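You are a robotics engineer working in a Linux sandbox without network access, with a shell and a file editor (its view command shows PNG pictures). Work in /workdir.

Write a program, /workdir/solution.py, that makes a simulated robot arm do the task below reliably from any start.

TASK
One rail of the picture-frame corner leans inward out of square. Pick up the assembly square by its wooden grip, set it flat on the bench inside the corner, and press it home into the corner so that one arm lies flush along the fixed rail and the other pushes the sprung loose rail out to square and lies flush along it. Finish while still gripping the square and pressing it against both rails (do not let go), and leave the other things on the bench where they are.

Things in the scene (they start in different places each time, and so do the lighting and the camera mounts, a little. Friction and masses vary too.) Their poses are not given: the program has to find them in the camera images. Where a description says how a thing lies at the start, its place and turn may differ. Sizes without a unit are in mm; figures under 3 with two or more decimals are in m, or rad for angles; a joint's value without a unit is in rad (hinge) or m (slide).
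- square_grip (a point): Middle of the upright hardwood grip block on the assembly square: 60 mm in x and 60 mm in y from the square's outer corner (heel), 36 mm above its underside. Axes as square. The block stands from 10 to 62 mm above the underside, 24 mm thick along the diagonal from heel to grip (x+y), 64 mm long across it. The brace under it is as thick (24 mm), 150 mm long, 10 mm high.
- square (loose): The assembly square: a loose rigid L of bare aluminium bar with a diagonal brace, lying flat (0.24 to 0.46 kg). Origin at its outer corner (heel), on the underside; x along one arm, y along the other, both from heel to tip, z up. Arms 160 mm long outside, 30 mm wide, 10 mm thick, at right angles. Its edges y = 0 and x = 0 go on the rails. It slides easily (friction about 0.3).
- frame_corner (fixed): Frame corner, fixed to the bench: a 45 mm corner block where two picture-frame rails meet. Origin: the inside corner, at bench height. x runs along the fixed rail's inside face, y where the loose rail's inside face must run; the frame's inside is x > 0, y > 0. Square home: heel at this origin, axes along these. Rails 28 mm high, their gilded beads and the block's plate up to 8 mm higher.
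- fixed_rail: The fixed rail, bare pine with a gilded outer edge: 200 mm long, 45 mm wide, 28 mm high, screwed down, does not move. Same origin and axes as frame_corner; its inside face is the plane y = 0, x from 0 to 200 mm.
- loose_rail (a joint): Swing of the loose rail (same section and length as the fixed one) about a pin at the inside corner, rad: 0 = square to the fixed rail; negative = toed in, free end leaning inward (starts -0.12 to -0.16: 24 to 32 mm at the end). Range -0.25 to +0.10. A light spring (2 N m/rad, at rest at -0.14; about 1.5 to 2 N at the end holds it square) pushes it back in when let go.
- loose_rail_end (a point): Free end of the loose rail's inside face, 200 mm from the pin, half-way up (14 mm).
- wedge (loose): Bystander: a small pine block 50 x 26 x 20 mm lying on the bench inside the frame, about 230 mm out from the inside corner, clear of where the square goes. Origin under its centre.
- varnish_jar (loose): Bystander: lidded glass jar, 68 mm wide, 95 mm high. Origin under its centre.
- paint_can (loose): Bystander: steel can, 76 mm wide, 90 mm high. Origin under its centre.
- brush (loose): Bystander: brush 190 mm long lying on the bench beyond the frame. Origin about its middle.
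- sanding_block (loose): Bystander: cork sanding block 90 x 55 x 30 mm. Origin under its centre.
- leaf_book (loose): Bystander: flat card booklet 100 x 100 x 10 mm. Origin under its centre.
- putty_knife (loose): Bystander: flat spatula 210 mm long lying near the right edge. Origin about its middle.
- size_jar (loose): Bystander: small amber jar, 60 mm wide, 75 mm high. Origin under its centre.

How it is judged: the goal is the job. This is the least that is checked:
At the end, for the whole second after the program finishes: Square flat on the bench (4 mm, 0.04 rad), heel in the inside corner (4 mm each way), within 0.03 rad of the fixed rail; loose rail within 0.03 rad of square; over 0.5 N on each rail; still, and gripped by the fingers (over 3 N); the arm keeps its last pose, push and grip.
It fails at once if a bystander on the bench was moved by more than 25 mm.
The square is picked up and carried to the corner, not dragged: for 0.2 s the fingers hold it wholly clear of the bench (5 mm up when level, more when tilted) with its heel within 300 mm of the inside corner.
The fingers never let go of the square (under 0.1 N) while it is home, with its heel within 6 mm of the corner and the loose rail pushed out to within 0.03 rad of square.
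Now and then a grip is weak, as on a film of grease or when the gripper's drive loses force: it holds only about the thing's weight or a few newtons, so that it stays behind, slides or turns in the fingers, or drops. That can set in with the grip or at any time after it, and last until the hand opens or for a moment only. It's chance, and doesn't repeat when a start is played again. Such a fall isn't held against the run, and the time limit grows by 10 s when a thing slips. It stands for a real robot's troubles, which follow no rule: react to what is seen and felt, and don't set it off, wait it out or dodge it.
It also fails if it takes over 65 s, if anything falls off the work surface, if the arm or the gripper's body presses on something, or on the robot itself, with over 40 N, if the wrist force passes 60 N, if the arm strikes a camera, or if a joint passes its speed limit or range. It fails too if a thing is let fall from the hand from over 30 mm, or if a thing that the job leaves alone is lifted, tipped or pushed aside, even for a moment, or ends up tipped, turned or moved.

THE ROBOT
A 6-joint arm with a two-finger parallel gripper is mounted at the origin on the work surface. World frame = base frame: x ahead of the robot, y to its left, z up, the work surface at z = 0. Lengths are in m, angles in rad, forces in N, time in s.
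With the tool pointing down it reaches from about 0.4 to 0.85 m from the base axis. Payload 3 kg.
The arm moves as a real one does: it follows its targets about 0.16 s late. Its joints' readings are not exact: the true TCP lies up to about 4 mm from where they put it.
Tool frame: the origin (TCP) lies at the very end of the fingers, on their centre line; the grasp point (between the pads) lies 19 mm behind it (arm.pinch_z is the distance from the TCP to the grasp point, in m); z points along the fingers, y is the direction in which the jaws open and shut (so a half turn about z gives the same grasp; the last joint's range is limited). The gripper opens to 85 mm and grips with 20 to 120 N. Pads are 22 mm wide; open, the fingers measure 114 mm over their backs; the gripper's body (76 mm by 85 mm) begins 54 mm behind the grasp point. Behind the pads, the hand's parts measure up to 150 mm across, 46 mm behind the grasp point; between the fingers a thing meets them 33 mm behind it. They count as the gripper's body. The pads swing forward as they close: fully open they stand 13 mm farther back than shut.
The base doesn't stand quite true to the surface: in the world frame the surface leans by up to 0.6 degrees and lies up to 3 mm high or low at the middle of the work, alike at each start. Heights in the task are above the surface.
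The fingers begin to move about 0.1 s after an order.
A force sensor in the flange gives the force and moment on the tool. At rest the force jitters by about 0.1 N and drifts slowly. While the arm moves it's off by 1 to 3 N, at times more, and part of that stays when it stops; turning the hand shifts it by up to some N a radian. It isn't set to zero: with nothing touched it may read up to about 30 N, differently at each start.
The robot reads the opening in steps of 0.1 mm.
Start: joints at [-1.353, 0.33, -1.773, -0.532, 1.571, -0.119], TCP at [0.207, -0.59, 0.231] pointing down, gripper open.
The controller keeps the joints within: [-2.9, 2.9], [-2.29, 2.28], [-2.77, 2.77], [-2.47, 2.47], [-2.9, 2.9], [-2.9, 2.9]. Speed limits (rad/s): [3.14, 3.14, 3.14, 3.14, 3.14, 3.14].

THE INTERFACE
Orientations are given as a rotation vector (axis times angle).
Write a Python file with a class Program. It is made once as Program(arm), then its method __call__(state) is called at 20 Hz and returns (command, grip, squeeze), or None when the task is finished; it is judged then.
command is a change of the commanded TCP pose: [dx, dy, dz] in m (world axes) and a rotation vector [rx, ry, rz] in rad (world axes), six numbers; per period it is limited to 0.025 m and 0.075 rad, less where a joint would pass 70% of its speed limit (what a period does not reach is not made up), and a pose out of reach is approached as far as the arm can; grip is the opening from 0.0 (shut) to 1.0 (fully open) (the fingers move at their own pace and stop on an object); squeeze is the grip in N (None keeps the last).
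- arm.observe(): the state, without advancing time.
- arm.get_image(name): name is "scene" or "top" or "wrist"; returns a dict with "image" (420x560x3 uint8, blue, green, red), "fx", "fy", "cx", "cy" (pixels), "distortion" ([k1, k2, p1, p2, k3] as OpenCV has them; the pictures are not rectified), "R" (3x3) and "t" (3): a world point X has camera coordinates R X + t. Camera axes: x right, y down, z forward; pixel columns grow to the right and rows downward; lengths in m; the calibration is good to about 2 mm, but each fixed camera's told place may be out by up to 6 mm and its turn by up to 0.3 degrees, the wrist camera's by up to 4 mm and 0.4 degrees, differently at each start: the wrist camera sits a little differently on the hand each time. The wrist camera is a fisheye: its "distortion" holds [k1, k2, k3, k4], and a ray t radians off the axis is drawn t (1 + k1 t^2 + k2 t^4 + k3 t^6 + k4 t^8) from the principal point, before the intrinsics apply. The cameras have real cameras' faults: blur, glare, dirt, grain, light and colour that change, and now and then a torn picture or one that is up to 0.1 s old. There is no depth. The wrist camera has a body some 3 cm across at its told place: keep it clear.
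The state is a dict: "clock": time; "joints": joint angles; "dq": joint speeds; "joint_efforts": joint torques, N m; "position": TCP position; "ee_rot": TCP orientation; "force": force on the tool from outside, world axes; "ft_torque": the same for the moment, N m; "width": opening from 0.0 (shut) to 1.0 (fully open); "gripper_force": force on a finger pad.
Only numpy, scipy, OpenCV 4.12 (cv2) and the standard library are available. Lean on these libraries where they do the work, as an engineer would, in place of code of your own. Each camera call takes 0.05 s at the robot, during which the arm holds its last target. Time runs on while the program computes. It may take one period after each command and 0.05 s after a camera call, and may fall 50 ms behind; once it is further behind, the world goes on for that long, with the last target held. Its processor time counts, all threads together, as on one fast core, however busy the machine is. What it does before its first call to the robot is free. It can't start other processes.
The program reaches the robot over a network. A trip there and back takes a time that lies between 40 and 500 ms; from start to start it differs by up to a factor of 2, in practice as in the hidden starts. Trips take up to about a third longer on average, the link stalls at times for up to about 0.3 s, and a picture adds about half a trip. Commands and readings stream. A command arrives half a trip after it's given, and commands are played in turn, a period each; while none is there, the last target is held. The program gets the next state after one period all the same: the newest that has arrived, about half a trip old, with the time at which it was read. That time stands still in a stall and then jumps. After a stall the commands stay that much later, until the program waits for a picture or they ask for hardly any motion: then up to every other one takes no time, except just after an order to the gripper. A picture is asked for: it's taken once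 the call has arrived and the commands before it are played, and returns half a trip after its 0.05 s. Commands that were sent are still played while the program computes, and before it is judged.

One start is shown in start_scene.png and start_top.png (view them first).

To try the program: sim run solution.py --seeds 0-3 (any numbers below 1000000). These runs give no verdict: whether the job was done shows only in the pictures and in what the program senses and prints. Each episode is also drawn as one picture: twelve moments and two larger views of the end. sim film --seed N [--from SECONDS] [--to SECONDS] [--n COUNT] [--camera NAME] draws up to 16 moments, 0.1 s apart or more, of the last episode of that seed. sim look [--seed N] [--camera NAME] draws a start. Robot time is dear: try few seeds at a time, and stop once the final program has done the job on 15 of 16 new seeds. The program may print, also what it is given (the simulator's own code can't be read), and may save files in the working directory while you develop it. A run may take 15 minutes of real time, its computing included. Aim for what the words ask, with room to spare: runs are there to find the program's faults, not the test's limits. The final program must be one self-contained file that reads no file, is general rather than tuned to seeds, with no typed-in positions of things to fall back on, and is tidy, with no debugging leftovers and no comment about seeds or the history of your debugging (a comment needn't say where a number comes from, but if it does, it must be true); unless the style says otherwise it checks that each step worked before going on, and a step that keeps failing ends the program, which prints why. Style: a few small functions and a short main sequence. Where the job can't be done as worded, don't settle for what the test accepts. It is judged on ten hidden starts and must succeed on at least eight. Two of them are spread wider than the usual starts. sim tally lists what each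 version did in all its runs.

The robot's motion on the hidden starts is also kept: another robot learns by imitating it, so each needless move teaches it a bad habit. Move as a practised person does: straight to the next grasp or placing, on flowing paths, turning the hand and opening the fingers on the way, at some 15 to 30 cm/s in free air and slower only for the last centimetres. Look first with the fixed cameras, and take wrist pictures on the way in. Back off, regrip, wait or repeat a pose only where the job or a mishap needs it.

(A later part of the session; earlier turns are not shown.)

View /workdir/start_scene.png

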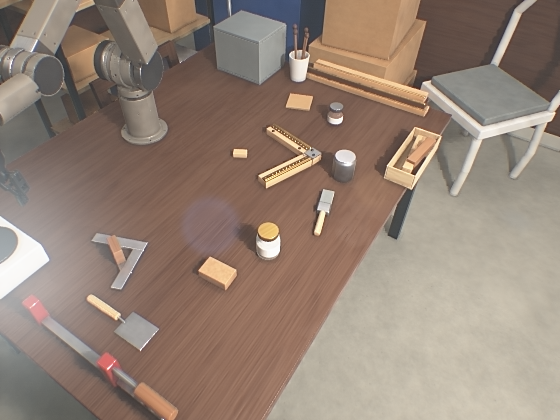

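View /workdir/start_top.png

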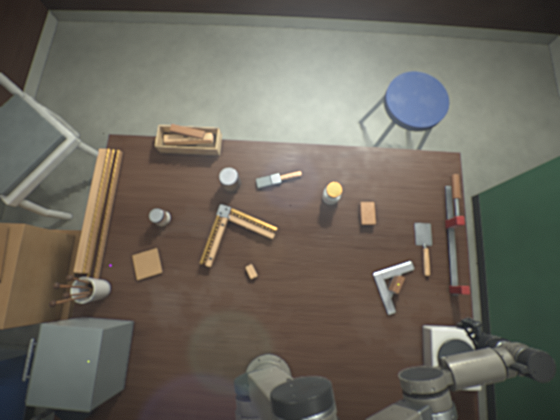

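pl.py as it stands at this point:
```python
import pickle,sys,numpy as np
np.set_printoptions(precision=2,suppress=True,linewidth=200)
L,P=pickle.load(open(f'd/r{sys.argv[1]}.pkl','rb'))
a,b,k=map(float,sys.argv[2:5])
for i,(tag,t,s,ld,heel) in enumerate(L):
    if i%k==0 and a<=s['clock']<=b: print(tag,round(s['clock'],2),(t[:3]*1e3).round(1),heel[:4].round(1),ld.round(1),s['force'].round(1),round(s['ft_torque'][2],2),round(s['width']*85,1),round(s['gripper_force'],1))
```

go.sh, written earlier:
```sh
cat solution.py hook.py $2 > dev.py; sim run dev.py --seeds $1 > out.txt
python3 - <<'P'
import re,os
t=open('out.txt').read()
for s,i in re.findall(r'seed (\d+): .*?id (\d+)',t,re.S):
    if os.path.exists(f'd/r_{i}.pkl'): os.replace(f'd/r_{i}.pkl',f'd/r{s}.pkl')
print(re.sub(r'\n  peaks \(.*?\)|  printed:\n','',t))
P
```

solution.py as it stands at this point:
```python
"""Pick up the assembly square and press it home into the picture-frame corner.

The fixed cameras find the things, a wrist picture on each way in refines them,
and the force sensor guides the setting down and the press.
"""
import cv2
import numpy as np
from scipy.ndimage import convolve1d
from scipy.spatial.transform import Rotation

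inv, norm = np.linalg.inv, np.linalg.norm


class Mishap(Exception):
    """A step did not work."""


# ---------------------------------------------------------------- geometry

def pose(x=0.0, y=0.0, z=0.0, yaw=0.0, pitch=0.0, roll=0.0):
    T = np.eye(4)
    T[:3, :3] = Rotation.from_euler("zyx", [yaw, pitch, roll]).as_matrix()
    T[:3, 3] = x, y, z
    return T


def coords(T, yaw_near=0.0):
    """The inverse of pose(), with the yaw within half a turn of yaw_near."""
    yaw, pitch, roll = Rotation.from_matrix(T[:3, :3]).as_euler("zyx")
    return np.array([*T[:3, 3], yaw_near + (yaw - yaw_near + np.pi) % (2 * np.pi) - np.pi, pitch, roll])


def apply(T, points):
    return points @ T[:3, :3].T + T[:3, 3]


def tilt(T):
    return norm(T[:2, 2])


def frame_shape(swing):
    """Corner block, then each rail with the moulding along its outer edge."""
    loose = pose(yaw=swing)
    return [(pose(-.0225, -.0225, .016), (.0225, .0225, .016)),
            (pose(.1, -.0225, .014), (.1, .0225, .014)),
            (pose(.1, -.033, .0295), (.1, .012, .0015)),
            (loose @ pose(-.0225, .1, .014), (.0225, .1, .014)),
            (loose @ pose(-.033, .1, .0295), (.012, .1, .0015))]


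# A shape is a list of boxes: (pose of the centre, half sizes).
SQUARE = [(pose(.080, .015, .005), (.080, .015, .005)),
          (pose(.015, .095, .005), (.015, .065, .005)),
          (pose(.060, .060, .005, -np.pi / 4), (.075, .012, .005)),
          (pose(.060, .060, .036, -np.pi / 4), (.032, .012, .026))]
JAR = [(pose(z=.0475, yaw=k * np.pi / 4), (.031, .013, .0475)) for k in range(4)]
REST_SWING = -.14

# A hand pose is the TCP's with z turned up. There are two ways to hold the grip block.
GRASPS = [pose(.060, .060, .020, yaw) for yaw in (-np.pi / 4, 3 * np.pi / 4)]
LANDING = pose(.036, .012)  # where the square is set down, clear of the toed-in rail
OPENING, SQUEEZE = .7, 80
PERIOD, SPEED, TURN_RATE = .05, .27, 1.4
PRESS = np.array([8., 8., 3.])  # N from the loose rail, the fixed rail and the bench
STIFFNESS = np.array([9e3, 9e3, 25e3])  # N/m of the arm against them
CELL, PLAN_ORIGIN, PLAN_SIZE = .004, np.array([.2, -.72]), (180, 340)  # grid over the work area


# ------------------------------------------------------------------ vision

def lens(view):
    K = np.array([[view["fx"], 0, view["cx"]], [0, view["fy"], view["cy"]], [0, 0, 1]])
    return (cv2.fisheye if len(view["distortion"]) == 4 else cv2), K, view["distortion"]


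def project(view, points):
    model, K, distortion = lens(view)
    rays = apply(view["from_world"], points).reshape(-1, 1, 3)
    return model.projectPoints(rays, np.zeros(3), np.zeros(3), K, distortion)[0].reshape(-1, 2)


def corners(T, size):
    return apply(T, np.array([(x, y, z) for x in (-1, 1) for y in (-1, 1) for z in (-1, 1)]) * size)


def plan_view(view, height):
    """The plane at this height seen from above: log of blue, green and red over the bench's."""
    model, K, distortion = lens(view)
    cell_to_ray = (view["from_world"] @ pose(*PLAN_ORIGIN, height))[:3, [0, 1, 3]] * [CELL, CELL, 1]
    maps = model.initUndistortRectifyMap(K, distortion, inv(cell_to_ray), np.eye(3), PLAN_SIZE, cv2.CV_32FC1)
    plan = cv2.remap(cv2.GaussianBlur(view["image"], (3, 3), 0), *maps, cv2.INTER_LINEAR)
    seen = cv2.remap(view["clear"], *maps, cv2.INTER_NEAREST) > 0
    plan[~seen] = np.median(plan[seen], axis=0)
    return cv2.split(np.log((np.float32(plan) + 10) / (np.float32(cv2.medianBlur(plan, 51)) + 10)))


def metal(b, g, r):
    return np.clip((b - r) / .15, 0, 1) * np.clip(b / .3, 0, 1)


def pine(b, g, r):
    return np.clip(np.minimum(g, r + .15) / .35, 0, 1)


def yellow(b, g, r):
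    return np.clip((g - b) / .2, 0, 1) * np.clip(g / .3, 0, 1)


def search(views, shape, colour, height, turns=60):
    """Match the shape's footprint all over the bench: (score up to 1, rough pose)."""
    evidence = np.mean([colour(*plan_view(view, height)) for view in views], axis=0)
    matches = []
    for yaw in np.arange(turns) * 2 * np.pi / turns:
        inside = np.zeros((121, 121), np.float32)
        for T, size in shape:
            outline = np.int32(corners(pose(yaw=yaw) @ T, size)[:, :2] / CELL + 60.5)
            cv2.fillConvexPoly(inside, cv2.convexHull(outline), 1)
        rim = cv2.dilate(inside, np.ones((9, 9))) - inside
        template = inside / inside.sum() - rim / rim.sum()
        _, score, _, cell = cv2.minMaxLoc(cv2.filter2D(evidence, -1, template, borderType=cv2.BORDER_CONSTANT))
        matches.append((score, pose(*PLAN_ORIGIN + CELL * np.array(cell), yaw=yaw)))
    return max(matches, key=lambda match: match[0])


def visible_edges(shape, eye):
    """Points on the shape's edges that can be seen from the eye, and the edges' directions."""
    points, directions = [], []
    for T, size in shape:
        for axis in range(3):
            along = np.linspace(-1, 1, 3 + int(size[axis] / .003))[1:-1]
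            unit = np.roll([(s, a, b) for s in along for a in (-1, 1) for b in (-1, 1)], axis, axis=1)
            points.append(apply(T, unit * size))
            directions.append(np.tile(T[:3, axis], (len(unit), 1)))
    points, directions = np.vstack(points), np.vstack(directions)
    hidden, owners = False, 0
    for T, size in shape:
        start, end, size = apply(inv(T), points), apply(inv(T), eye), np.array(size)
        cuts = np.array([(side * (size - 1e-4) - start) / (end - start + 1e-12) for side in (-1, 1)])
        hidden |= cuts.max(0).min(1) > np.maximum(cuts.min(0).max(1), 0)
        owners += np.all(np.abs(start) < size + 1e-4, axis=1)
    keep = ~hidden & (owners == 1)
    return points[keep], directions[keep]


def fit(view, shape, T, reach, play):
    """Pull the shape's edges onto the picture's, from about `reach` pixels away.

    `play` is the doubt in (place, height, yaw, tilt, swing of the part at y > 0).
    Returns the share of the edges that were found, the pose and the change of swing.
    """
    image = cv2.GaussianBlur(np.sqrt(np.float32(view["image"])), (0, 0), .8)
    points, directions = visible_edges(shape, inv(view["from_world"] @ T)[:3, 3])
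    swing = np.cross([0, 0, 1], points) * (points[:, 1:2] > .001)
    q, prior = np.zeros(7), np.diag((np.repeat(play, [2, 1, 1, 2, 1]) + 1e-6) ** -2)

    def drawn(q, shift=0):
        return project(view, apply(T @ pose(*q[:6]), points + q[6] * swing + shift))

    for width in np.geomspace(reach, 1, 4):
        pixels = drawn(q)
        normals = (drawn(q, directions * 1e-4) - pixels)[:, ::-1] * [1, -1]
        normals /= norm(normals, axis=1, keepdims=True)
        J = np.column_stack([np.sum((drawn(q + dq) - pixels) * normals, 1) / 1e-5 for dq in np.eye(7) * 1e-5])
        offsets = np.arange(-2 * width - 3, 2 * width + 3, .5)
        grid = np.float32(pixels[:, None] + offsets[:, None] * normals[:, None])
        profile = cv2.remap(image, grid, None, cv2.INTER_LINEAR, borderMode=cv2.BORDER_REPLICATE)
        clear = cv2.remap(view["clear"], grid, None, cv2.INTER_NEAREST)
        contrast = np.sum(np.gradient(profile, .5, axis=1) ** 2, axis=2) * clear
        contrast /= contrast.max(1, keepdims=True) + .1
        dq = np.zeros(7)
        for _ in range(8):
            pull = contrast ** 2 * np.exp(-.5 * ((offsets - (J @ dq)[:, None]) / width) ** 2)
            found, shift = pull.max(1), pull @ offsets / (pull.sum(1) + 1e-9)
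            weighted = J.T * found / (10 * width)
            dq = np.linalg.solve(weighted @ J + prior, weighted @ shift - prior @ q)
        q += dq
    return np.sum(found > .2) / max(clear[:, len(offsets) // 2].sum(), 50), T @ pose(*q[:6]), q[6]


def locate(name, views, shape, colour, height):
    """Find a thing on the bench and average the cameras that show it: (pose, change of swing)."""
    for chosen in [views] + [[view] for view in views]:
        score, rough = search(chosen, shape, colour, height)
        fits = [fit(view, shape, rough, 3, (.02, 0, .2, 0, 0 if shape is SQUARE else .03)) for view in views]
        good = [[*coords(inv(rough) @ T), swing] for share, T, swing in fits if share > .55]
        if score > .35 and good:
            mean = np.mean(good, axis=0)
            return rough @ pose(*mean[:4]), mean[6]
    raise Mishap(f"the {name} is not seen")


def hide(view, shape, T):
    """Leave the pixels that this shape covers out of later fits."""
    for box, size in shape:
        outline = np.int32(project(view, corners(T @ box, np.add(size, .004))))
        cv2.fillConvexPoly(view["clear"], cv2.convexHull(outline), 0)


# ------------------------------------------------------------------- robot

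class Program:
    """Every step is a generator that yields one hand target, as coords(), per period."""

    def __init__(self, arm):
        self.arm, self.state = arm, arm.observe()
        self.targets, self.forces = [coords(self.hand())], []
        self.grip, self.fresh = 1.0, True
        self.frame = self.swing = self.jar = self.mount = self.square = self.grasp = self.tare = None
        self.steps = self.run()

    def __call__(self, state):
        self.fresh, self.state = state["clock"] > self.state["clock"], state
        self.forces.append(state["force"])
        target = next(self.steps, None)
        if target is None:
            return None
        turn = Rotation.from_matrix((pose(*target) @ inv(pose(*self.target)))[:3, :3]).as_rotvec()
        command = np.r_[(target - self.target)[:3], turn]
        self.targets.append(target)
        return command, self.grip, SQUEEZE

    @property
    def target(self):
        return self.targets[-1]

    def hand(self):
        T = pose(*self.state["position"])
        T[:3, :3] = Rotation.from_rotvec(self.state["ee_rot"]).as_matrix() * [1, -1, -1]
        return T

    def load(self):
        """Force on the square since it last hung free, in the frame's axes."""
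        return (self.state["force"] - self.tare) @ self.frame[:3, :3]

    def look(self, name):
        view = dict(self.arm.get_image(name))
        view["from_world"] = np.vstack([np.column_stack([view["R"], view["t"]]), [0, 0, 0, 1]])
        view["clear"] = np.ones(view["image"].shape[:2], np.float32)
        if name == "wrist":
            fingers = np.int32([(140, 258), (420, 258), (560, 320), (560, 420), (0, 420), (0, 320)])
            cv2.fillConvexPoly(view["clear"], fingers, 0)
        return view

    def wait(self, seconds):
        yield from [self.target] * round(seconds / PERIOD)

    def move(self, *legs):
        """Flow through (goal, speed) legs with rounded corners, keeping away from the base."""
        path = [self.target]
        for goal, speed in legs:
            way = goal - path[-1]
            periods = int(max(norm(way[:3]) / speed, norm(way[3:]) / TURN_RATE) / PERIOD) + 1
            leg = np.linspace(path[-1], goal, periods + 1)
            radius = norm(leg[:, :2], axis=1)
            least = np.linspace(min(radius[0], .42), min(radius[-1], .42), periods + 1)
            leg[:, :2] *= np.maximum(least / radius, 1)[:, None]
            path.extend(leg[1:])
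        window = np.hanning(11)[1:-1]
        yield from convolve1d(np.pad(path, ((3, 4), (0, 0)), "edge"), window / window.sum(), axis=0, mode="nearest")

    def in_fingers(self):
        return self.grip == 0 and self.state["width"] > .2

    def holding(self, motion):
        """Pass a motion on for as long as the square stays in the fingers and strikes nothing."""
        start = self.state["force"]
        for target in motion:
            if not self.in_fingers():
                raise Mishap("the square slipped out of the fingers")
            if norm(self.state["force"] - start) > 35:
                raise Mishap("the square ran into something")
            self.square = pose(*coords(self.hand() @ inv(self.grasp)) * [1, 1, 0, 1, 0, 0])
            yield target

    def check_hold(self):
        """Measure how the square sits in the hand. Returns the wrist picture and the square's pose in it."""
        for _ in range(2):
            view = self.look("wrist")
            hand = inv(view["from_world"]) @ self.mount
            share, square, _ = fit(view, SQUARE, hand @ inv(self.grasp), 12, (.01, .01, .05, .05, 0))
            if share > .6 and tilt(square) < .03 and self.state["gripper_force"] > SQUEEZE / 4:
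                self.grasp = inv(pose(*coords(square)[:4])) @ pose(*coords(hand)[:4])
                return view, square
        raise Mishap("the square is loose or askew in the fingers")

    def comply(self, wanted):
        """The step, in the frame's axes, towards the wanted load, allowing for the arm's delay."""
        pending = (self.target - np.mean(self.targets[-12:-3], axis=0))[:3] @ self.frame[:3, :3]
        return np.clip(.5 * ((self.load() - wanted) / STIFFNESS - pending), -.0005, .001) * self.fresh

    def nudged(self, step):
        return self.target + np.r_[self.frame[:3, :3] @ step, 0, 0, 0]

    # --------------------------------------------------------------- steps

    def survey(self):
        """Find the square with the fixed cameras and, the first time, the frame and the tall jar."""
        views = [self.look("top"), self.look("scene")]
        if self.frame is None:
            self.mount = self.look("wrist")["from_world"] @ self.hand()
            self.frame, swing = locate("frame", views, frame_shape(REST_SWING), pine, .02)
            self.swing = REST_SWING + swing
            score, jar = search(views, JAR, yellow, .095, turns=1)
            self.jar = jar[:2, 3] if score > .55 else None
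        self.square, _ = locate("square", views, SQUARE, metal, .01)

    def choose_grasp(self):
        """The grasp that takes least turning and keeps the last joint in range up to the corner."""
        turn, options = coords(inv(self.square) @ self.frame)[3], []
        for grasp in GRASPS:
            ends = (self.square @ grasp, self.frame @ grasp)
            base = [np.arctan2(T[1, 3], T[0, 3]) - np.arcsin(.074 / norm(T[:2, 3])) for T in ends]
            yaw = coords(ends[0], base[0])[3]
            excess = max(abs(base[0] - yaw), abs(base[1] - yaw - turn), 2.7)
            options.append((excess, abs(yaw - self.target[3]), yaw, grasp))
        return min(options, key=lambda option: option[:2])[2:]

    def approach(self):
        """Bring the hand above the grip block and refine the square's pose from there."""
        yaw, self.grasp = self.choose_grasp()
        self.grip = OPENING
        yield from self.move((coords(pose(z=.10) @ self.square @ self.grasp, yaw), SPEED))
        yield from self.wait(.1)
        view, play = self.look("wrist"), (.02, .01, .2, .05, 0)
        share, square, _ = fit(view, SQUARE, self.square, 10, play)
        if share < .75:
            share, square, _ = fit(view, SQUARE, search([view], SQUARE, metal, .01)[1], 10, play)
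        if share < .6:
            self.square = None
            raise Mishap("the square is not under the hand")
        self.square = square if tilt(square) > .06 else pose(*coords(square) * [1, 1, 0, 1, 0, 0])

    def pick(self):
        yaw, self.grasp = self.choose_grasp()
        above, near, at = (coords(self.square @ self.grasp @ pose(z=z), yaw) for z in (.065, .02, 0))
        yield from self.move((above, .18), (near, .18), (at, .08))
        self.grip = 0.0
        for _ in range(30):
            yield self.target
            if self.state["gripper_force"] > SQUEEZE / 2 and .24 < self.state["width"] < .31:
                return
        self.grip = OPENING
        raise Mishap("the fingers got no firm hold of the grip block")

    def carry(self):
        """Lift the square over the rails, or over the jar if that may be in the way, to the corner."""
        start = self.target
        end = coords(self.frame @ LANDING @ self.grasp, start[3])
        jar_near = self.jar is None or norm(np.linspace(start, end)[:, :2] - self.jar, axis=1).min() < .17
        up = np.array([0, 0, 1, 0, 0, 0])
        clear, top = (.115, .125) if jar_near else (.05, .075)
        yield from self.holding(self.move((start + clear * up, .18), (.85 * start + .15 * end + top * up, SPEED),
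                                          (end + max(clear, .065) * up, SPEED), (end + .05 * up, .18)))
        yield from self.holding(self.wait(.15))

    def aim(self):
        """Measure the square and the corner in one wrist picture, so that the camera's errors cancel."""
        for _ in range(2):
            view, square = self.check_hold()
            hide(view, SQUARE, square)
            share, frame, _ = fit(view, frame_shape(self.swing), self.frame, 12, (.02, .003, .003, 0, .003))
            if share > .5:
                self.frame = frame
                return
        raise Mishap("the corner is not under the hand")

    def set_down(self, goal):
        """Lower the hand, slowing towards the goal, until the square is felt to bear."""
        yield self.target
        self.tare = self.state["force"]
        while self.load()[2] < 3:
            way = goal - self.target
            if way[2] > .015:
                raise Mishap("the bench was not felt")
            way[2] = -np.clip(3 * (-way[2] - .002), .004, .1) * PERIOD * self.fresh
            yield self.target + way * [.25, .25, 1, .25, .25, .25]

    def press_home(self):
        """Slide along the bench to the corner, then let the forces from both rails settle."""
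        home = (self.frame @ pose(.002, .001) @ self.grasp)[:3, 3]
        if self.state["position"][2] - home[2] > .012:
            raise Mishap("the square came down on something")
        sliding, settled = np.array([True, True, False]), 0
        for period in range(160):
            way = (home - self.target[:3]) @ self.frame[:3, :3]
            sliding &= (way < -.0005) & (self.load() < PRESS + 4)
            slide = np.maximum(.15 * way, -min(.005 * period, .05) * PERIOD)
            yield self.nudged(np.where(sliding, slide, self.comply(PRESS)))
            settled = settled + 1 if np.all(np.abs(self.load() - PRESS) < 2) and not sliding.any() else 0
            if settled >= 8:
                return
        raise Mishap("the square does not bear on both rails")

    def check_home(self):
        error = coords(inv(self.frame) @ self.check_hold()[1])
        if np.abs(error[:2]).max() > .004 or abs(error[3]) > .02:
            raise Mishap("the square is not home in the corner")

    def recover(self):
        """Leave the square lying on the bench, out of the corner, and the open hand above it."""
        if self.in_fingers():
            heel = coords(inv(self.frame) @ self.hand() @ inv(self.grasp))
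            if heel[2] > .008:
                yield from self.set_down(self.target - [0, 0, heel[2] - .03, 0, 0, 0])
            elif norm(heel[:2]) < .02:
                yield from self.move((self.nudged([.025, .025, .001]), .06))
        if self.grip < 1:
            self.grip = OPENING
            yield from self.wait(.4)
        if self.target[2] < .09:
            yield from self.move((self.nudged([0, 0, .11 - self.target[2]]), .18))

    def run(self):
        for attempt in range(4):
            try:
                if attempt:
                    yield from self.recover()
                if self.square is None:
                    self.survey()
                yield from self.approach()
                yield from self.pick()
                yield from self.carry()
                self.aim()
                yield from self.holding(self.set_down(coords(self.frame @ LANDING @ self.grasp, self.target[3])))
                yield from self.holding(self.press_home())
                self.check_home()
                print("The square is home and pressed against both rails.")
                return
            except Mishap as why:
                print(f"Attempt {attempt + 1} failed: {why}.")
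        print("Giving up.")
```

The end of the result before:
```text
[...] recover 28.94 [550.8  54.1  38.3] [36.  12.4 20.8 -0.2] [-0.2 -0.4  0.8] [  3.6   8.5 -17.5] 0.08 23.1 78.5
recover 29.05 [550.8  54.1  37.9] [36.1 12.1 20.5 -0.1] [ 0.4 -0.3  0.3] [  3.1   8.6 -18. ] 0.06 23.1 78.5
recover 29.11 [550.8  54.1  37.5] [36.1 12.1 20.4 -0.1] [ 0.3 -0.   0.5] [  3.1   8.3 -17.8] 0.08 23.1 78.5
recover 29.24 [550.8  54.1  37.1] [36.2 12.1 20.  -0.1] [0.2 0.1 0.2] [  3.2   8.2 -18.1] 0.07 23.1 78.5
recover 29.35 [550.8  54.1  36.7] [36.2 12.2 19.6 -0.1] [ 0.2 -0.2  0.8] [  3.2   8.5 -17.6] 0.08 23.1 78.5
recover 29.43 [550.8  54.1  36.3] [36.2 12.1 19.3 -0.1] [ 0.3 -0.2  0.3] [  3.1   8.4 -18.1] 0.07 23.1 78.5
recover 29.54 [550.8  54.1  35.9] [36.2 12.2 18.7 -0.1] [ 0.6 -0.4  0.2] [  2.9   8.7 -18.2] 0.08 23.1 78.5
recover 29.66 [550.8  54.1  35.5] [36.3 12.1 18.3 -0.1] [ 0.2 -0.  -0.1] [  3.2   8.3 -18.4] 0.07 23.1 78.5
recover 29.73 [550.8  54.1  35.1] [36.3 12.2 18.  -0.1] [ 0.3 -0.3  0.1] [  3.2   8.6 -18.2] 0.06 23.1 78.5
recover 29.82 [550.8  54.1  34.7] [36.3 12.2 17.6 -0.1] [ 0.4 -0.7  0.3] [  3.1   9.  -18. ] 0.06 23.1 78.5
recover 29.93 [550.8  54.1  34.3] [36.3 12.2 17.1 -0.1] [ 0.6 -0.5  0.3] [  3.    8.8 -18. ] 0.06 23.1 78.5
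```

```bash
cd /workdir; python3 pl.py 2 10 18.5 4; python3 pl.py 1 10.8 15 4
```

View /workdir/pics/film_14_2.png

```text
set_down 10.14 [394.7  34.9  19.3] [36.  12.1  0.9 -0.1] [-0.1 -0.3 -0.1] [ -3.2  -2.1 -16.2] -0.0 23.1 78.5
set_down 10.36 [394.7  34.9  18.5] [36.  12.1  0.1 -0.1] [-0.3 -0.1 -0. ] [ -3.   -2.4 -16.1] -0.01 23.1 78.5
press_home 10.53 [395.   35.1  19.1] [35.7 12.1 -0.3 -0.1] [ 1.8 -0.2  6. ] [ -5.   -1.9 -10. ] -0.04 23.1 79.3
press_home 10.76 [399.2  37.8  19.6] [35.  12.  -0.1 -0.1] [ 5.8  0.  23.7] [-9.  -1.2  7.6] 0.03 23.1 81.6
press_home 10.94 [407.2  39.6  19.3] [33.9 11.9  0.1 -0. ] [ 0.6 -0.1  4.9] [ -3.9  -2.1 -11.2] -0.02 23.1 79.1
press_home 11.15 [417.2  39.2  20.5] [29.  11.  -0.  -1.7] [ 8.2  2.3 31.5] [-11.8  -2.9  15.5] 0.08 23.1 82.6
press_home 11.35 [423.4  38.8  20.8] [20.9  8.4  0.  -2.6] [ 8.5  1.7 28.5] [-11.9  -2.2  12.5] -0.02 23.1 82.4
press_home 11.54 [426.7  38.6  20.8] [12.9  6.8 -0.1 -2.8] [ 5.2  0.8 16.5] [-8.5 -2.   0.4] -0.1 23.1 80.7
press_home 11.76 [428.4  38.4  21.1] [ 6.8  6.  -0.  -3. ] [ 4.4 -0.  14.4] [-7.6 -1.4 -1.7] -0.13 23.1 80.3
press_home 11.95 [429.3  38.7  21.3] [ 4.   5.6 -0.1 -3.1] [ 5.8  0.6 14.5] [-9.1 -1.7 -1.6] -0.15 23.1 80.3
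press_home 12.15 [429.9  38.9  21.4] [ 2.6  5.4 -0.1 -3.1] [ 5.6  0.2 10.4] [-8.8 -1.4 -5.7] -0.2 23.1 79.9
press_home 12.35 [429.7  39.3  21.5] [ 1.8  5.3 -0.1 -3.1] [4.8 0.6 9. ] [-8.1 -1.9 -7.1] -0.17 23.1 79.8
press_home 12.55 [430.4  39.4  21.4] [ 1.8  4.2 -0.  -3.9] [1.4 1.3 2.4] [ -4.9  -3.3 -13.6] -0.13 23.1 78.8
press_home 12.75 [430.7  39.7  21.3] [ 2.7  1.5  0.8 -0.8] [ 1.1  2.1 -0.2] [ -4.8  -4.2 -16.3] -0.03 23.0 78.5
press_home 12.95 [430.6  39.5  21.3] [2.5 1.  0.8 0.6] [4.4 7.1 0.4] [ -9.1  -8.4 -15.6] 0.22 23.0 78.7
press_home 13.15 [430.9  39.6  21.3] [2.4 0.9 0.7 1. ] [4.7 7.5 0.5] [ -9.5  -8.7 -15.6] 0.25 23.0 78.8
press_home 13.35 [431.   39.6  21.2] [2.3 0.9 0.8 1. ] [4.9 7.7 0.3] [ -9.8  -8.8 -15.7] 0.26 23.0 78.8
press_home 13.56 [431.2  39.5  21.2] [2.3 0.9 0.8 0.9] [4.8 7.7 0.5] [ -9.6  -8.8 -15.6] 0.27 23.0 78.8
press_home 13.76 [431.3  39.5  21.1] [1.8 0.8 1.  1. ] [ 5.   8.  -1.7] [-10.   -9.1 -17.7] 0.36 23.0 78.7
press_home 13.96 [431.5  39.4  21.1] [1.6 0.8 0.9 0.9] [5.1 8.  1.1] [-10.   -9.1 -14.9] 0.36 23.0 78.9
press_home 14.16 [431.6  39.4  21.1] [1.5 0.8 0.9 0.9] [5.  8.4 0.7] [-10.   -9.5 -15.3] 0.38 23.0 79.0
press_home 14.34 [431.7  39.3  21. ] [1.4 0.8 0.9 0.9] [5.4 8.4 0.4] [-10.4  -9.4 -15.7] 0.37 23.0 79.0
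press_home 14.56 [431.8  39.2  21. ] [1.2 0.8 0.9 1. ] [5.4 9.  0.2] [-10.5 -10.  -15.9] 0.38 23.0 78.9
press_home 14.74 [432.   39.2  20.9] [1.1 0.7 0.9 1. ] [5.5 8.9 0.1] [-10.6  -9.9 -16. ] 0.39 23.0 78.9
press_home 14.96 [432.1  39.2  20.8] [0.9 0.8 1.  0.9] [ 5.5  8.1 -0.8] [-10.4  -9.1 -16.8] 0.36 23.0 78.8
press_home 15.15 [432.2  39.1  20.8] [0.8 0.8 1.  1. ] [ 5.7  8.3 -0.8] [-10.7  -9.3 -16.9] 0.38 23.0 78.8
press_home 15.36 [432.3  39.1  20.7] [0.6 0.8 1.  0.9] [ 5.9  8.6 -1.1] [-11.   -9.6 -17.1] 0.4 23.0 78.7
press_home 15.54 [432.4  39.   20.6] [0.5 0.7 1.1 1. ] [ 6.   8.6 -1.3] [-11.   -9.5 -17.4] 0.42 23.0 78.7
press_home 15.75 [432.5  39.   20.5] [0.3 0.7 1.2 1. ] [ 6.3  8.8 -1.5] [-11.3  -9.6 -17.6] 0.42 23.0 78.7
press_home 15.95 [432.5  38.9  20.4] [0.2 0.7 1.2 0.9] [ 6.3  8.9 -1.5] [-11.3  -9.7 -17.6] 0.44 23.0 78.7
press_home 16.16 [432.6  38.8  20.4] [0.  0.7 1.3 1. ] [ 6.4  9.  -1.2] [-11.5  -9.8 -17.3] 0.46 23.0 78.7
press_home 16.34 [432.7  38.7  20.3] [-0.1  0.7  1.3  0.9] [ 6.3  9.5 -1.3] [-11.5 -10.3 -17.4] 0.48 23.0 78.7
press_home 16.55 [432.7  38.7  20.2] [-0.2  0.7  1.4  1. ] [ 6.3  9.4 -1.5] [-11.5 -10.2 -17.6] 0.49 23.0 78.7
press_home 16.76 [432.7  38.7  20.1] [-0.2  0.7  1.4  0.9] [ 7.5  8.3 -1.9] [-12.4  -8.9 -18. ] 0.51 23.0 78.7
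press_home 16.96 [432.7  38.7  20.1] [-0.3  0.7  1.4  1. ] [ 8.2  8.4 -2. ] [-13.1  -8.8 -18. ] 0.51 23.0 78.7
press_home 17.15 [432.7  38.7  19.9] [-0.3  0.7  1.4  1. ] [ 8.2  8.4 -2. ] [-13.1  -8.8 -18.1] 0.52 23.0 78.7
press_home 17.35 [432.7  38.6  19.9] [-0.3  0.7  1.4  1. ] [ 8.1  8.4 -1.9] [-13.   -8.9 -18. ] 0.52 23.0 78.7
press_home 17.55 [432.7  38.6  19.8] [-0.2  0.7  1.4  1. ] [ 8.3  8.5 -2.1] [-13.2  -8.9 -18.2] 0.52 23.0 78.7
press_home 17.76 [432.7  38.6  19.7] [-0.3  0.7  1.4  0.9] [ 7.9  8.4 -1.9] [-12.9  -8.9 -18. ] 0.52 23.0 78.7
press_home 17.95 [432.6  38.6  19.6] [-0.2  0.7  1.4  1.1] [ 8.3  8.7 -2. ] [-13.3  -9.1 -18.1] 0.53 23.0 78.7
press_home 18.16 [432.6  38.5  19.5] [-0.3  0.7  1.4  1. ] [ 8.   8.5 -2. ] [-12.9  -9.  -18. ] 0.54 23.0 78.7
press_home 18.33 [432.6  38.5  19.4] [-0.3  0.7  1.4  1. ] [ 8.3  8.5 -2.1] [-13.2  -8.9 -18.1] 0.53 23.0 78.7
set_down 10.96 [475.8 268.4  19.6] [36.  12.2 -0.8 -0.1] [-0.7 -0.7  0.6] [-5.1 -3.1 -6.1] 0.11 23.1 78.4
press_home 11.15 [476.  268.7  20.2] [35.7 12.1 -1.2 -0. ] [ 0.9 -0.3  6.5] [-6.4 -3.9 -0.3] 0.11 23.1 75.9
press_home 11.35 [478.5 273.   20.2] [35.4 12.1 -1.4 -0.1] [1.5 1.4 9.8] [-6.6 -5.6  3.1] 0.11 23.1 75.8
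press_home 11.56 [484.9 278.1  19.8] [33.1 11.8  0.1 -0. ] [ 0.2 -0.5 -0.3] [-5.8 -3.5 -7. ] 0.11 23.1 74.8
press_home 11.76 [494.  282.3  19.9] [28.1 10.8 -0.8 -3.5] [-0.4 -0.1 -0.4] [-5.2 -3.8 -7.1] 0.11 23.1 74.8
press_home 11.96 [499.8 284.7  19.9] [20.6  6.1 -1.4 -1.8] [ 0.5 -0.   2.8] [-6.  -4.1 -4. ] 0.05 23.1 74.7
press_home 12.13 [502.8 285.9  20. ] [13.4  3.5 -1.4 -0.5] [ 2.  -0.1  5.1] [-7.5 -4.4 -1.7] 0.0 23.1 75.1
press_home 12.36 [504.4 286.5  20.2] [ 7.4  2.1 -1.3 -0.1] [3.4 0.4 9.1] [-8.8 -5.1  2.3] -0.04 23.1 75.5
press_home 12.56 [505.2 287.   20.3] [ 4.8  1.7 -1.4  0.1] [4.1 3.2 9.5] [-8.8 -8.1  2.7] 0.15 23.1 75.7
press_home 12.75 [505.6 287.2  20.3] [ 3.6  1.5 -1.5  0. ] [5.2 4.5 8.9] [-9.5 -9.6  2.1] 0.24 23.1 75.6
press_home 12.95 [505.3 287.2  20.5] [ 2.9  1.5 -1.5  0. ] [5.8 5.4 9.1] [ -9.9 -10.6   2.4] 0.32 23.1 75.6
press_home 13.16 [505.5 287.4  20.5] [ 2.6  1.4 -1.5  0. ] [5.7 5.8 8.5] [ -9.7 -11.    1.7] 0.32 23.1 75.6
press_home 13.35 [505.6 287.6  20.6] [ 2.6  1.4 -1.5  0. ] [5.5 5.6 8.6] [ -9.5 -10.8   1.8] 0.33 23.1 75.6
press_home 13.56 [505.7 287.7  20.7] [ 2.6  1.4 -1.5  0. ] [5.6 5.7 8.5] [ -9.6 -10.8   1.8] 0.33 23.1 75.6
press_home 13.76 [505.8 287.8  20.9] [ 2.5  1.4 -1.6  0. ] [5.9 5.6 9.1] [ -9.9 -10.8   2.4] 0.33 23.1 75.7
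press_home 13.95 [505.8 288.   21. ] [ 2.4  1.4 -1.6 -0. ] [6.  5.8 8.9] [-10.  -11.    2.2] 0.35 23.1 75.7
press_home 14.15 [505.9 288.1  21.1] [ 2.3  1.4 -1.6  0. ] [5.6 5.8 8.4] [ -9.5 -11.    1.7] 0.33 23.1 75.6
press_home 14.35 [506.  288.2  21.2] [ 2.3  1.4 -1.6  0. ] [5.9 6.1 8.9] [ -9.8 -11.3   2.2] 0.34 23.1 75.6
press_home 14.56 [506.  288.4  21.3] [ 2.2  1.4 -1.6  0.1] [6.  5.8 8.7] [-10.  -11.    1.9] 0.39 23.1 75.6
press_home 14.76 [506.1 288.5  21.4] [ 2.1  1.4 -1.6  0. ] [6.  5.9 8.7] [ -9.9 -11.1   1.9] 0.35 23.1 75.6
press_home 14.96 [506.2 288.6  21.5] [ 2.   1.3 -1.6  0.1] [6.1 6.  8.7] [-10.  -11.3   2. ] 0.37 23.1 75.7
```

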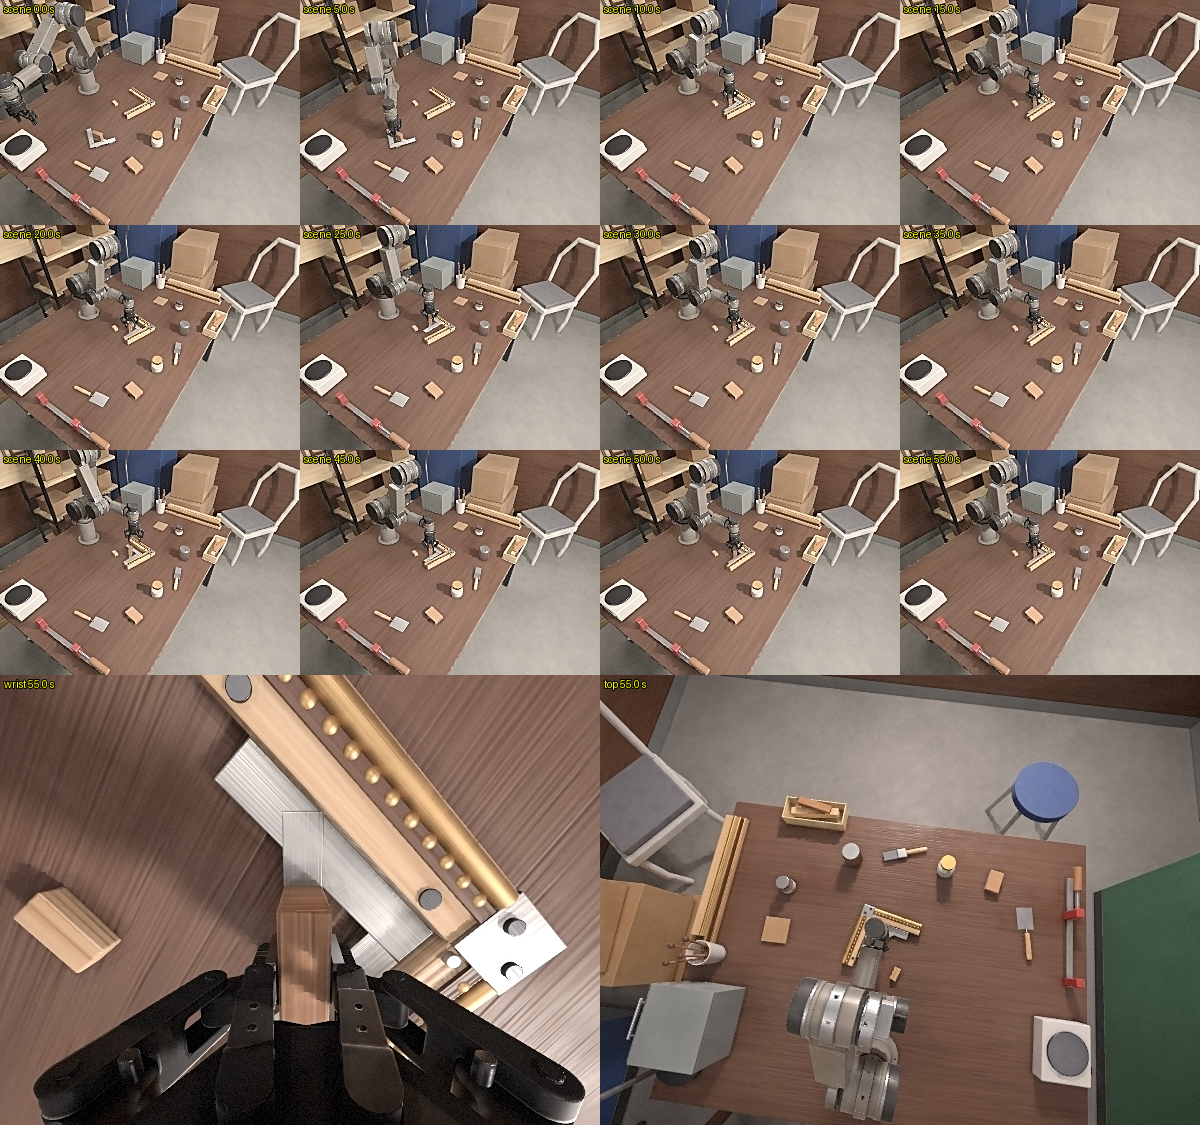

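```bash
cd /workdir; cat > ed.py <<'E'
s=open('solution.py').read()
def rep(a,b):
    global s
    assert s.count(a)==1,(s.count(a),a); s=s.replace(a,b)
def between(a,b,new):
    global s
    i=s.index(a); j=s.index(b,i); s=s[:i]+new+s[j:]
def save(): open('solution.py','w').write(s)
E
cat > e1.py <<'E'
from ed import *
between('PRESS =','CELL,','''# Per frame axis, that is against the loose rail, the fixed rail and the bench:
PRESS_MIN, PRESS_MAX, CREEP = np.array([9, 10, 4]), np.array([19, 19, 17]), np.array([.004, .003, .002])
''')
rep('"""Match the shape\'s footprint all over the bench: (score up to 1, rough pose)."""','"""Match the shape\'s footprint all over the bench: a (score up to 1, rough pose) per turn, best first."""')
rep('return max(matches, key=lambda match: match[0])','return sorted(matches, key=lambda match: -match[0])')
rep('(place, height, yaw, tilt, swing of the part at y > 0)','(x, y, z, yaw, pitch, roll, swing of the part at y > 0)')
rep('(np.repeat(play, [2, 1, 1, 2, 1]) + 1e-6) ** -2','np.add(play, 1e-6) ** -2')
between('def locate','        good =','''def best_fit(view, shape, guesses, play):
    """Fit a wrist picture from one guess after another until one clearly matches: (share, pose)."""
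    fits = []
    for guess in guesses:
        fits.append(fit(view, shape, guess, 12, play)[:2])
        if fits[-1][0] > .75:
            break
    return max(fits, key=lambda found: found[0])


def locate(name, views, shape, colour, height, swing_play=0):
    """Find a thing on the bench and average the cameras that show it: (pose, change of swing)."""
    for chosen in [views] + [[view] for view in views]:
        score, rough = search(chosen, shape, colour, height)[0]
        fits = [fit(view, shape, rough, 3, (.02, .02, 0, .2, 0, 0, swing_play)) for view in views]
''')
rep('frame_shape(REST_SWING), pine, .02)','frame_shape(REST_SWING), pine, .02, swing_play=.03)')
rep('turns=1)\n','turns=1)[0]\n')
rep('def hide(','''def square_guesses(view, expected):
    yield expected
    yield from (rough for _, rough in search([view], SQUARE, metal, .01)[:15])


def hide(''')
between('    def check_hold','    def nudged','''    def check_hold(self):
        """Measure how the square sits in the hand. Returns the wrist picture and the square's pose in it."""
        held = [(inv(self.grasp) @ T, size) for T, size in SQUARE]
        slips = [pose(z=-drop, pitch=turn) for turn in (0, -.15, .15) for drop in (0, .015, .03)]
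        for _ in range(2):
            view = self.look("wrist")
            hand = inv(view["from_world"]) @ self.mount
            share, seat = best_fit(view, held, hand @ slips, (.01, .005, .01, .02, .05, .003, 0))
            square = seat @ inv(self.grasp)
            self.sag = hand[2, 3] - seat[2, 3] + .12 * tilt(seat) if share > .6 else .04
            if share > .6 and tilt(square) < .03 and self.firm():
                self.grasp, self.sag = inv(pose(*coords(square)[:4])) @ pose(*coords(hand)[:4]), 0
                return view, square
        raise Mishap("the square is loose or askew in the fingers")

''')
rep('    def holding','''    def firm(self):
        return self.state["gripper_force"] > SQUEEZE / 3 and .24 < self.state["width"] < .31

    def holding''')
rep('self.grip, self.fresh = 1.0, True','self.grip, self.fresh, self.sag = 1.0, True, 0')
between('        view, play = self.look','        if share < .6:','''        view = self.look("wrist")
        share, square = best_fit(view, SQUARE, square_guesses(view, self.square), (.02, .02, .01, .2, .05, .05, 0))
''')
between('        self.grip = 0.0\n','    def aim','''        for _ in range(2):
            self.grip = 0.0
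            for _ in range(25):
                yield self.target
                if self.firm():
                    return
            print("No firm hold: opening the fingers again.")
            self.grip = OPENING
            yield from self.wait(.5)
        raise Mishap("the fingers got no firm hold of the grip block")

    def carry(self):
        """Lift the square as high as the way needs and bring it above its landing place."""
        start, up = self.target, np.eye(6)[2]
        end = coords(self.frame @ LANDING @ self.grasp, start[3])
        if norm((end - start) * [1, 1, 1, .2, 1, 1]) < .02:
            legs = [(start + .02 * up, .18), (end + .02 * up, .18)]
        else:
            over_jar = self.jar is None or norm(np.linspace(start, end)[:, :2] - self.jar, axis=1).min() < .17
            lift, top = (.115, .125) if over_jar else (.055, .075)
            legs = [(start + lift * up, .18), (.85 * start + .15 * end + top * up, SPEED),
                    (end + (top - .01) * up, SPEED), (end + .05 * up, .18)]
        yield from self.move(*legs)
        yield from self.wait(.1)

''')
rep('(.02, .003, .003, 0, .003)','(.02, .02, .003, .003, 0, 0, .003)')
rep('if way[2] > .015:','if self.target[2] < .008:')
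between('    def press_home','    def check_home','''    def press_home(self):
        """Slide lightly over the bench into the corner and push on until the rails and the bench bear."""
        home, touch = (self.frame @ self.grasp)[:3, 3], self.state["position"][2]
        if touch - home[2] > .012:
            raise Mishap("the square came down on something")
        yield self.nudged([0, 0, touch + .0005 - self.target[2]])
        settled = 0
        for period in range(200):
            gap, load = (self.target[:3] - home) @ self.frame[:3, :3], self.load()
            if not self.firm():
                raise Mishap("the grip has gone slack")
            if gap.min() < -.015:
                break
            push = np.maximum(np.minimum(5 * (gap - .002), min(.008 * period, .05)), CREEP)
            push[2] = CREEP[2] * (gap[0] < .004)
            yield self.nudged((CREEP * (load > PRESS_MAX) - push * (load < PRESS_MIN)) * PERIOD * self.fresh)
            settled = settled + self.fresh if np.all((PRESS_MIN - 1 < load) & (load < PRESS_MAX + 3)) else 0
            if settled >= 6:
                return
        raise Mishap("the square does not bear on both rails")

''')
between('        if self.in_fingers():\n            heel','        if self.target[2] < .09','''        if self.in_fingers():
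            heel = coords(inv(self.frame) @ self.hand() @ inv(self.grasp))
            if heel[2] > .01 and (self.tare is None or self.load()[2] < 2):
                yield from self.holding(self.set_down(self.nudged([0, 0, self.sag - heel[2]])))
            elif norm(heel[:2]) < .025:
                yield from self.holding(self.move((self.nudged([.04 - heel[0], .02 - heel[1], .002]), .06)))
                yield from self.holding(self.wait(.3))
            self.grip = OPENING
            yield from self.wait(.3)
        self.grip, self.tare = OPENING, None
''')
rep('yield from self.carry()','yield from self.holding(self.carry())')
rep('range(4):\n            try','range(5):\n            try')
rep('self.targets, self.forces = [coords(self.hand())], []','self.target = coords(self.hand())')
rep('        self.forces.append(state["force"])\n','')
rep('self.targets.append(target)','self.target = target')
between('    @property','    def hand','')
save()
E
grep -c STIFFNESS solution.py; python3 pl.py 1 41.3 43.2 2; cp d/r0.pkl d/old0.pkl; cp d/r1.pkl d/old1.pkl; cp d/r2.pkl d/old2.pkl
python3 e1.py && sed -i "s/s.forces\[0\]/s.log[0][2]['force']/" hook.py && bash go.sh 0-4
```

```text
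2
pick 41.32 [490.2 254.3  20.4] [22.8 24.1 19.6 -5.5] [ 0.5 -0.6  3.4] [-5.6 -2.9 -3.5] 0.11 59.5 0.0
pick 41.42 [490.2 254.3  20. ] [22.8 25.  11.1 -5.4] [ 0.7 -0.2  4.3] [-5.8 -3.4 -2.6] 0.12 59.5 0.0
pick 41.46 [490.2 254.3  20. ] [22.7 25.4  9.  -5.7] [0.8 0.  4.8] [-5.8 -3.6 -2.1] 0.1 59.5 0.0
pick 41.62 [490.2 254.3  20. ] [23.4 27.2  1.8 -7.4] [0.6 0.1 3. ] [-5.5 -3.7 -3.9] 0.11 59.5 0.0
pick 41.73 [490.2 254.3  20. ] [23.4 27.9  0.5 -8. ] [ 0.7 -0.1  3.9] [-5.7 -3.5 -2.9] 0.1 59.5 0.0
pick 41.82 [490.2 254.3  20. ] [23.3 28.2  0.2 -8.3] [0.7 0.2 4.1] [-5.7 -3.7 -2.8] 0.11 47.6 0.0
pick 41.92 [490.2 254.3  20. ] [23.3 28.3  0.1 -8.3] [0.6 0.1 4. ] [-5.5 -3.7 -2.9] 0.11 31.4 0.0
carry 42.01 [490.2 254.3  20.2] [23.  28.4  0.4 -8.5] [ 0.1 -0.4  3.6] [-5.2 -3.1 -3.3] 0.11 23.1 78.6
carry 42.11 [490.2 254.3  22.7] [23.  28.4  0.4 -8.5] [ 0.3 -0.4  6.3] [-5.4 -3.1 -0.5] 0.09 23.1 78.6
carry 42.23 [490.2 254.3  31.1] [23.  28.3  0.4 -8.4] [ 0.4 -0.3  1.5] [-5.5 -3.2 -5.4] 0.11 23.6 24.3
carry 42.32 [490.2 254.3  45.2] [23.  28.3  0.4 -8.4] [ 0.5 -0.4  2.8] [-5.6 -3.1 -4.1] 0.1 23.8 9.0
carry 42.42 [489.7 254.7  62.7] [23.1 28.4  0.5 -8.5] [-0.2 -0.6  2.2] [-4.9 -2.7 -4.6] 0.11 23.8 8.6
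carry 42.52 [487.  256.9  78.2] [24.2 28.5  3.9 -8.4] [-0.5 -0.2  1.2] [-4.5 -3.1 -5.6] 0.09 23.8 8.6
carry 42.62 [481.5 261.1  84. ] [24.  28.4 16.  -8.4] [0.8 0.5 2.5] [-5.6 -4.1 -4.4] 0.12 23.8 5.8
carry 42.73 [476.5 265.   79.3] [23.8 28.4 31.3 -8.4] [0.3 0.3 3.6] [-5.3 -3.8 -3.3] 0.11 23.6 6.5
recover 42.83 [475.1 266.1  75.7] [24.3 28.5 47.1 -8.4] [ 0.3 -0.1  3.6] [-5.3 -3.4 -3.3] 0.12 16.5 0.0
recover 42.92 [475.1 266.1  75.7] [26.8 26.7 57.2 -6.5] [0.1 0.6 4.1] [-4.9 -4.  -2.8] 0.11 1.1 0.0
recover 43.02 [475.1 266.1  75.7] [31.5 21.3 57.8 -5.9] [0.7 0.4 3. ] [-5.6 -4.  -3.8] 0.11 0.0 0.0
recover 43.12 [475.1 266.1  75.7] [34.8 17.  56.8 -3.2] [ 1.3 -0.5  3.6] [-6.4 -3.2 -3.3] 0.1 5.9 0.0
seed 0: ran (34.08 s, 0.45 s of it while the program computed): {'wrist_N': 52.93, 'joint_speed': 0.37}
    id 512440 swing -0.13686012902377911
      fit sq 0.87 [-1.3 -4.1  3.3  3.7  9.3  5.1] 0.0
      fit fr 0.82 [-0.5 -1.2  3.1  2.7 12.3 -0. ] 0.0
      fit fr 0.75 [ 0.4  1.4 -0.7  1.7  0.   0. ] 1.5
      press_home 9.3 [36.5 10.8  5.2  2.4  0.9  1.1] [ 1.3 -0.4  3.6] z 21.8 Mz 0.02 g 79 23.1
    Attempt 1 failed: the square ran into something.
      recover 11.3 [ 0.5  2.3  5.1 -1.7  1.1  4.3] [26.1 20.1 22.5] z 21.9 Mz 0.87 g 82 23.1
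    Attempt 2 failed: the square ran into something.
      fit sq 0.89 [-0.7  2.3  2.8 -3.2 11.7  3.9] 0.0
      fit fr 0.84 [-0.2 -1.2  3.8  1.8 14.4 -0. ] 0.0
      fit fr 0.57 [-0.2  0.4  0.5  1.   0.   0. ] 0.8
      press_home 20.2 [35.8 11.9  4.8  0.4  1.4  0.6] [ 0.9 -0.1  5.7] z 21.2 Mz 0.01 g 79 23.1
      fit fr 0.94 [ -0.3  -0.9  -4.5  14.1 -25.7  -0.1] 0.0
      fit fr 0.95 [ -0.2  -1.   -4.9  14.  -27.5  -0.2] 0.0
    Attempt 3 failed: the square is loose or askew in the fingers.
      recover 22.0 [ 2.2  1.2  5.  -0.5  0.8  5.4] [11.  20.5 10. ] z 21.7 Mz 1.0 g 81 23.1
      fit sq 0.89 [ 0.1  1.4  3.3 -4.1 15.4  5.6] 0.0
      fit fr 0.86 [ 0.4 -1.2  5.3  3.  19.7 -0. ] 0.0
      fit fr 0.53 [ 0.7 -0.2  0.   0.7  0.   0. ] 0.7
      press_home 30.4 [35.8 12.2  5.7 -0.1  1.   0.6] [ 0.7 -0.   5.4] z 20.4 Mz -0.01 g 79 23.1
      fit fr 0.94 [ -0.2  -0.8  -4.9  11.4 -21.7   0.1] -0.0
    The square is home and pressed against both rails.
      end 32.4 [ 3.   1.6  0.6 11.1  1.3  7.4] [11.3 20.4 10.8] z 21.0 Mz 0.91 g 81 23.1
seed 1: ran (27.34 s, 0.45 s of it while the program computed): {'wrist_N': 45.82, 'joint_speed': 0.21}
    id 198153 swing -0.14856100258020616
      fit sq 0.87 [ -6.1   2.3   0.1  14.9 -11.9  -7.1] 0.0
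      fit fr 0.91 [ 0.3  1.9 -1.8  2.3  0.4 -0. ] -0.0
      fit fr 0.55 [-2.4  7.7 -0.2  0.2  0.  -0. ] 0.0
      press_home 10.9 [35.8 12.1 -0.6  0.   0.  -1.2] [ 0.2 -0.5  3.9] z 21.1 Mz -0.07 g 79 23.1
    Attempt 1 failed: the square ran into something.
      recover 13.2 [-0.6  0.5 -0.7  0.7  0.6  2. ] [25.1 16.3 24.5] z 21.2 Mz 0.94 g 82 23.1
    Attempt 2 failed: the square ran into something.
      fit sq 0.88 [ -0.2   3.4  -0.4  -6.   -9.1 -14.1] 0.0
      fit fr 0.89 [-0.4  1.9 -2.4  2.4  1.8 -0. ] -0.0
      fit fr 0.67 [ 0.6 -0.7  0.4  2.3  0.   0. ] -0.0
      press_home 23.2 [35.8 12.3 -1.7 -0.1  0.  -0.4] [ 0.8 -0.2  5.3] z 21.3 Mz -0.0 g 79 23.1
      fit fr 0.91 [-0.3  0.   0.3 14.1 -9.1  0.1] -0.0
    The square is home and pressed against both rails.
      end 25.7 [-0.9  0.  -2.  14.9 -0.7  1.9] [14.9 15.  12.7] z 21.0 Mz 0.65 g 81 23.1
seed 2: ran (14.99 s, 0.46 s of it while the program computed): {'wrist_N': 25.03, 'joint_speed': 0.29}
    id 917652 swing -0.14163947472722177
      fit sq 0.89 [ -8.1  -1.8  -0.3   3.8 -13.9 -14.9] 0.0
      fit fr 0.8 [ 0.5 -1.8 -1.9 -0.2  3.3  0. ] 0.0
      fit fr 0.72 [-7.8  6.5 -0.3  0.8  0.   0. ] 0.0
      press_home 10.7 [35.6 12.1 -0.9 -0.1  0.4 -1.4] [ 1.9 -0.6  9.4] z 20.1 Mz -0.02 g 80 23.1
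      fit fr 0.79 [ 0.1  0.3 -1.3 10.8 -4.6 -0. ] -0.0
    The square is home and pressed against both rails.
      end 13.3 [-0.4 -0.3 -1.6 13.2  2.2  4.4] [18.2 15.   8.1] z 21.2 Mz 1.03 g 81 23.0
seed 3: ran (14.61 s, 0.47 s of it while the program computed): {'wrist_N': 21.21, 'joint_speed': 0.57}
    id 519889 swing -0.15151332392629915
      fit sq 0.93 [-0.3 -2.6  1.4  4.   1.5  4.8] 0.0
      fit fr 0.9 [-0.2 -0.4 -0.6  2.2 -7.6 -0.2] 0.0
      fit fr 0.76 [-0.2 -6.3 -1.   0.5  0.  -0. ] 0.6
      press_home 10.8 [35.9 12.4  1.9 -0.1  1.1  1.3] [ 0.9 -0.4  3. ] z 21.4 Mz 0.02 g 79 23.1
      fit fr 0.89 [ -0.3  -0.6  -0.4   6.4 -10.9   0. ] -0.0
    The square is home and pressed against both rails.
      end 13.1 [-0.   3.4  3.3  7.   4.9  6.4] [15.2 13.6  6. ] z 23.3 Mz 0.98 g 80 23.1
seed 4: ran (17.19 s, 0.47 s of it while the program computed): {'wrist_N': 31.77, 'joint_speed': 0.32}
    id 296897 swing -0.1423451763808256
      fit sq 0.94 [ 4.4 -6.7 -2.9 16.2 -9.8  4.2] -0.0
      fit fr 0.94 [  0.9  -0.9  -8.8   3.5 -16.6   0.2] 0.0
      fit fr 0.66 [-7.6  1.8 -1.9  2.5  0.   0. ] 0.0
      press_home 13.2 [35.7 12.  -5.4 -0.1  0.1 -1.6] [ 1.5 -0.3  4.6] z 21.5 Mz -0.0 g 79 23.1
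      fit fr 0.88 [ -1.1  -0.   -1.4   7.  -12.4   0. ] 0.0
    The square is home and pressed against both rails.
      end 15.5 [-1.   0.2 -6.8  8.1  0.5 -0. ] [13.1 21.9 18.2] z 21.6 Mz 1.11 g 81 23.1
seed 0 drawn, picture: /workdir/pics/film_19_0.png
seed 1 drawn, picture: /workdir/pics/film_19_1.png
seed 2 drawn, picture: /workdir/pics/film_19_2.png
seed 3 drawn, picture: /workdir/pics/film_19_3.png
seed 4 drawn, picture: /workdir/pics/film_19_4.png
5 run
```

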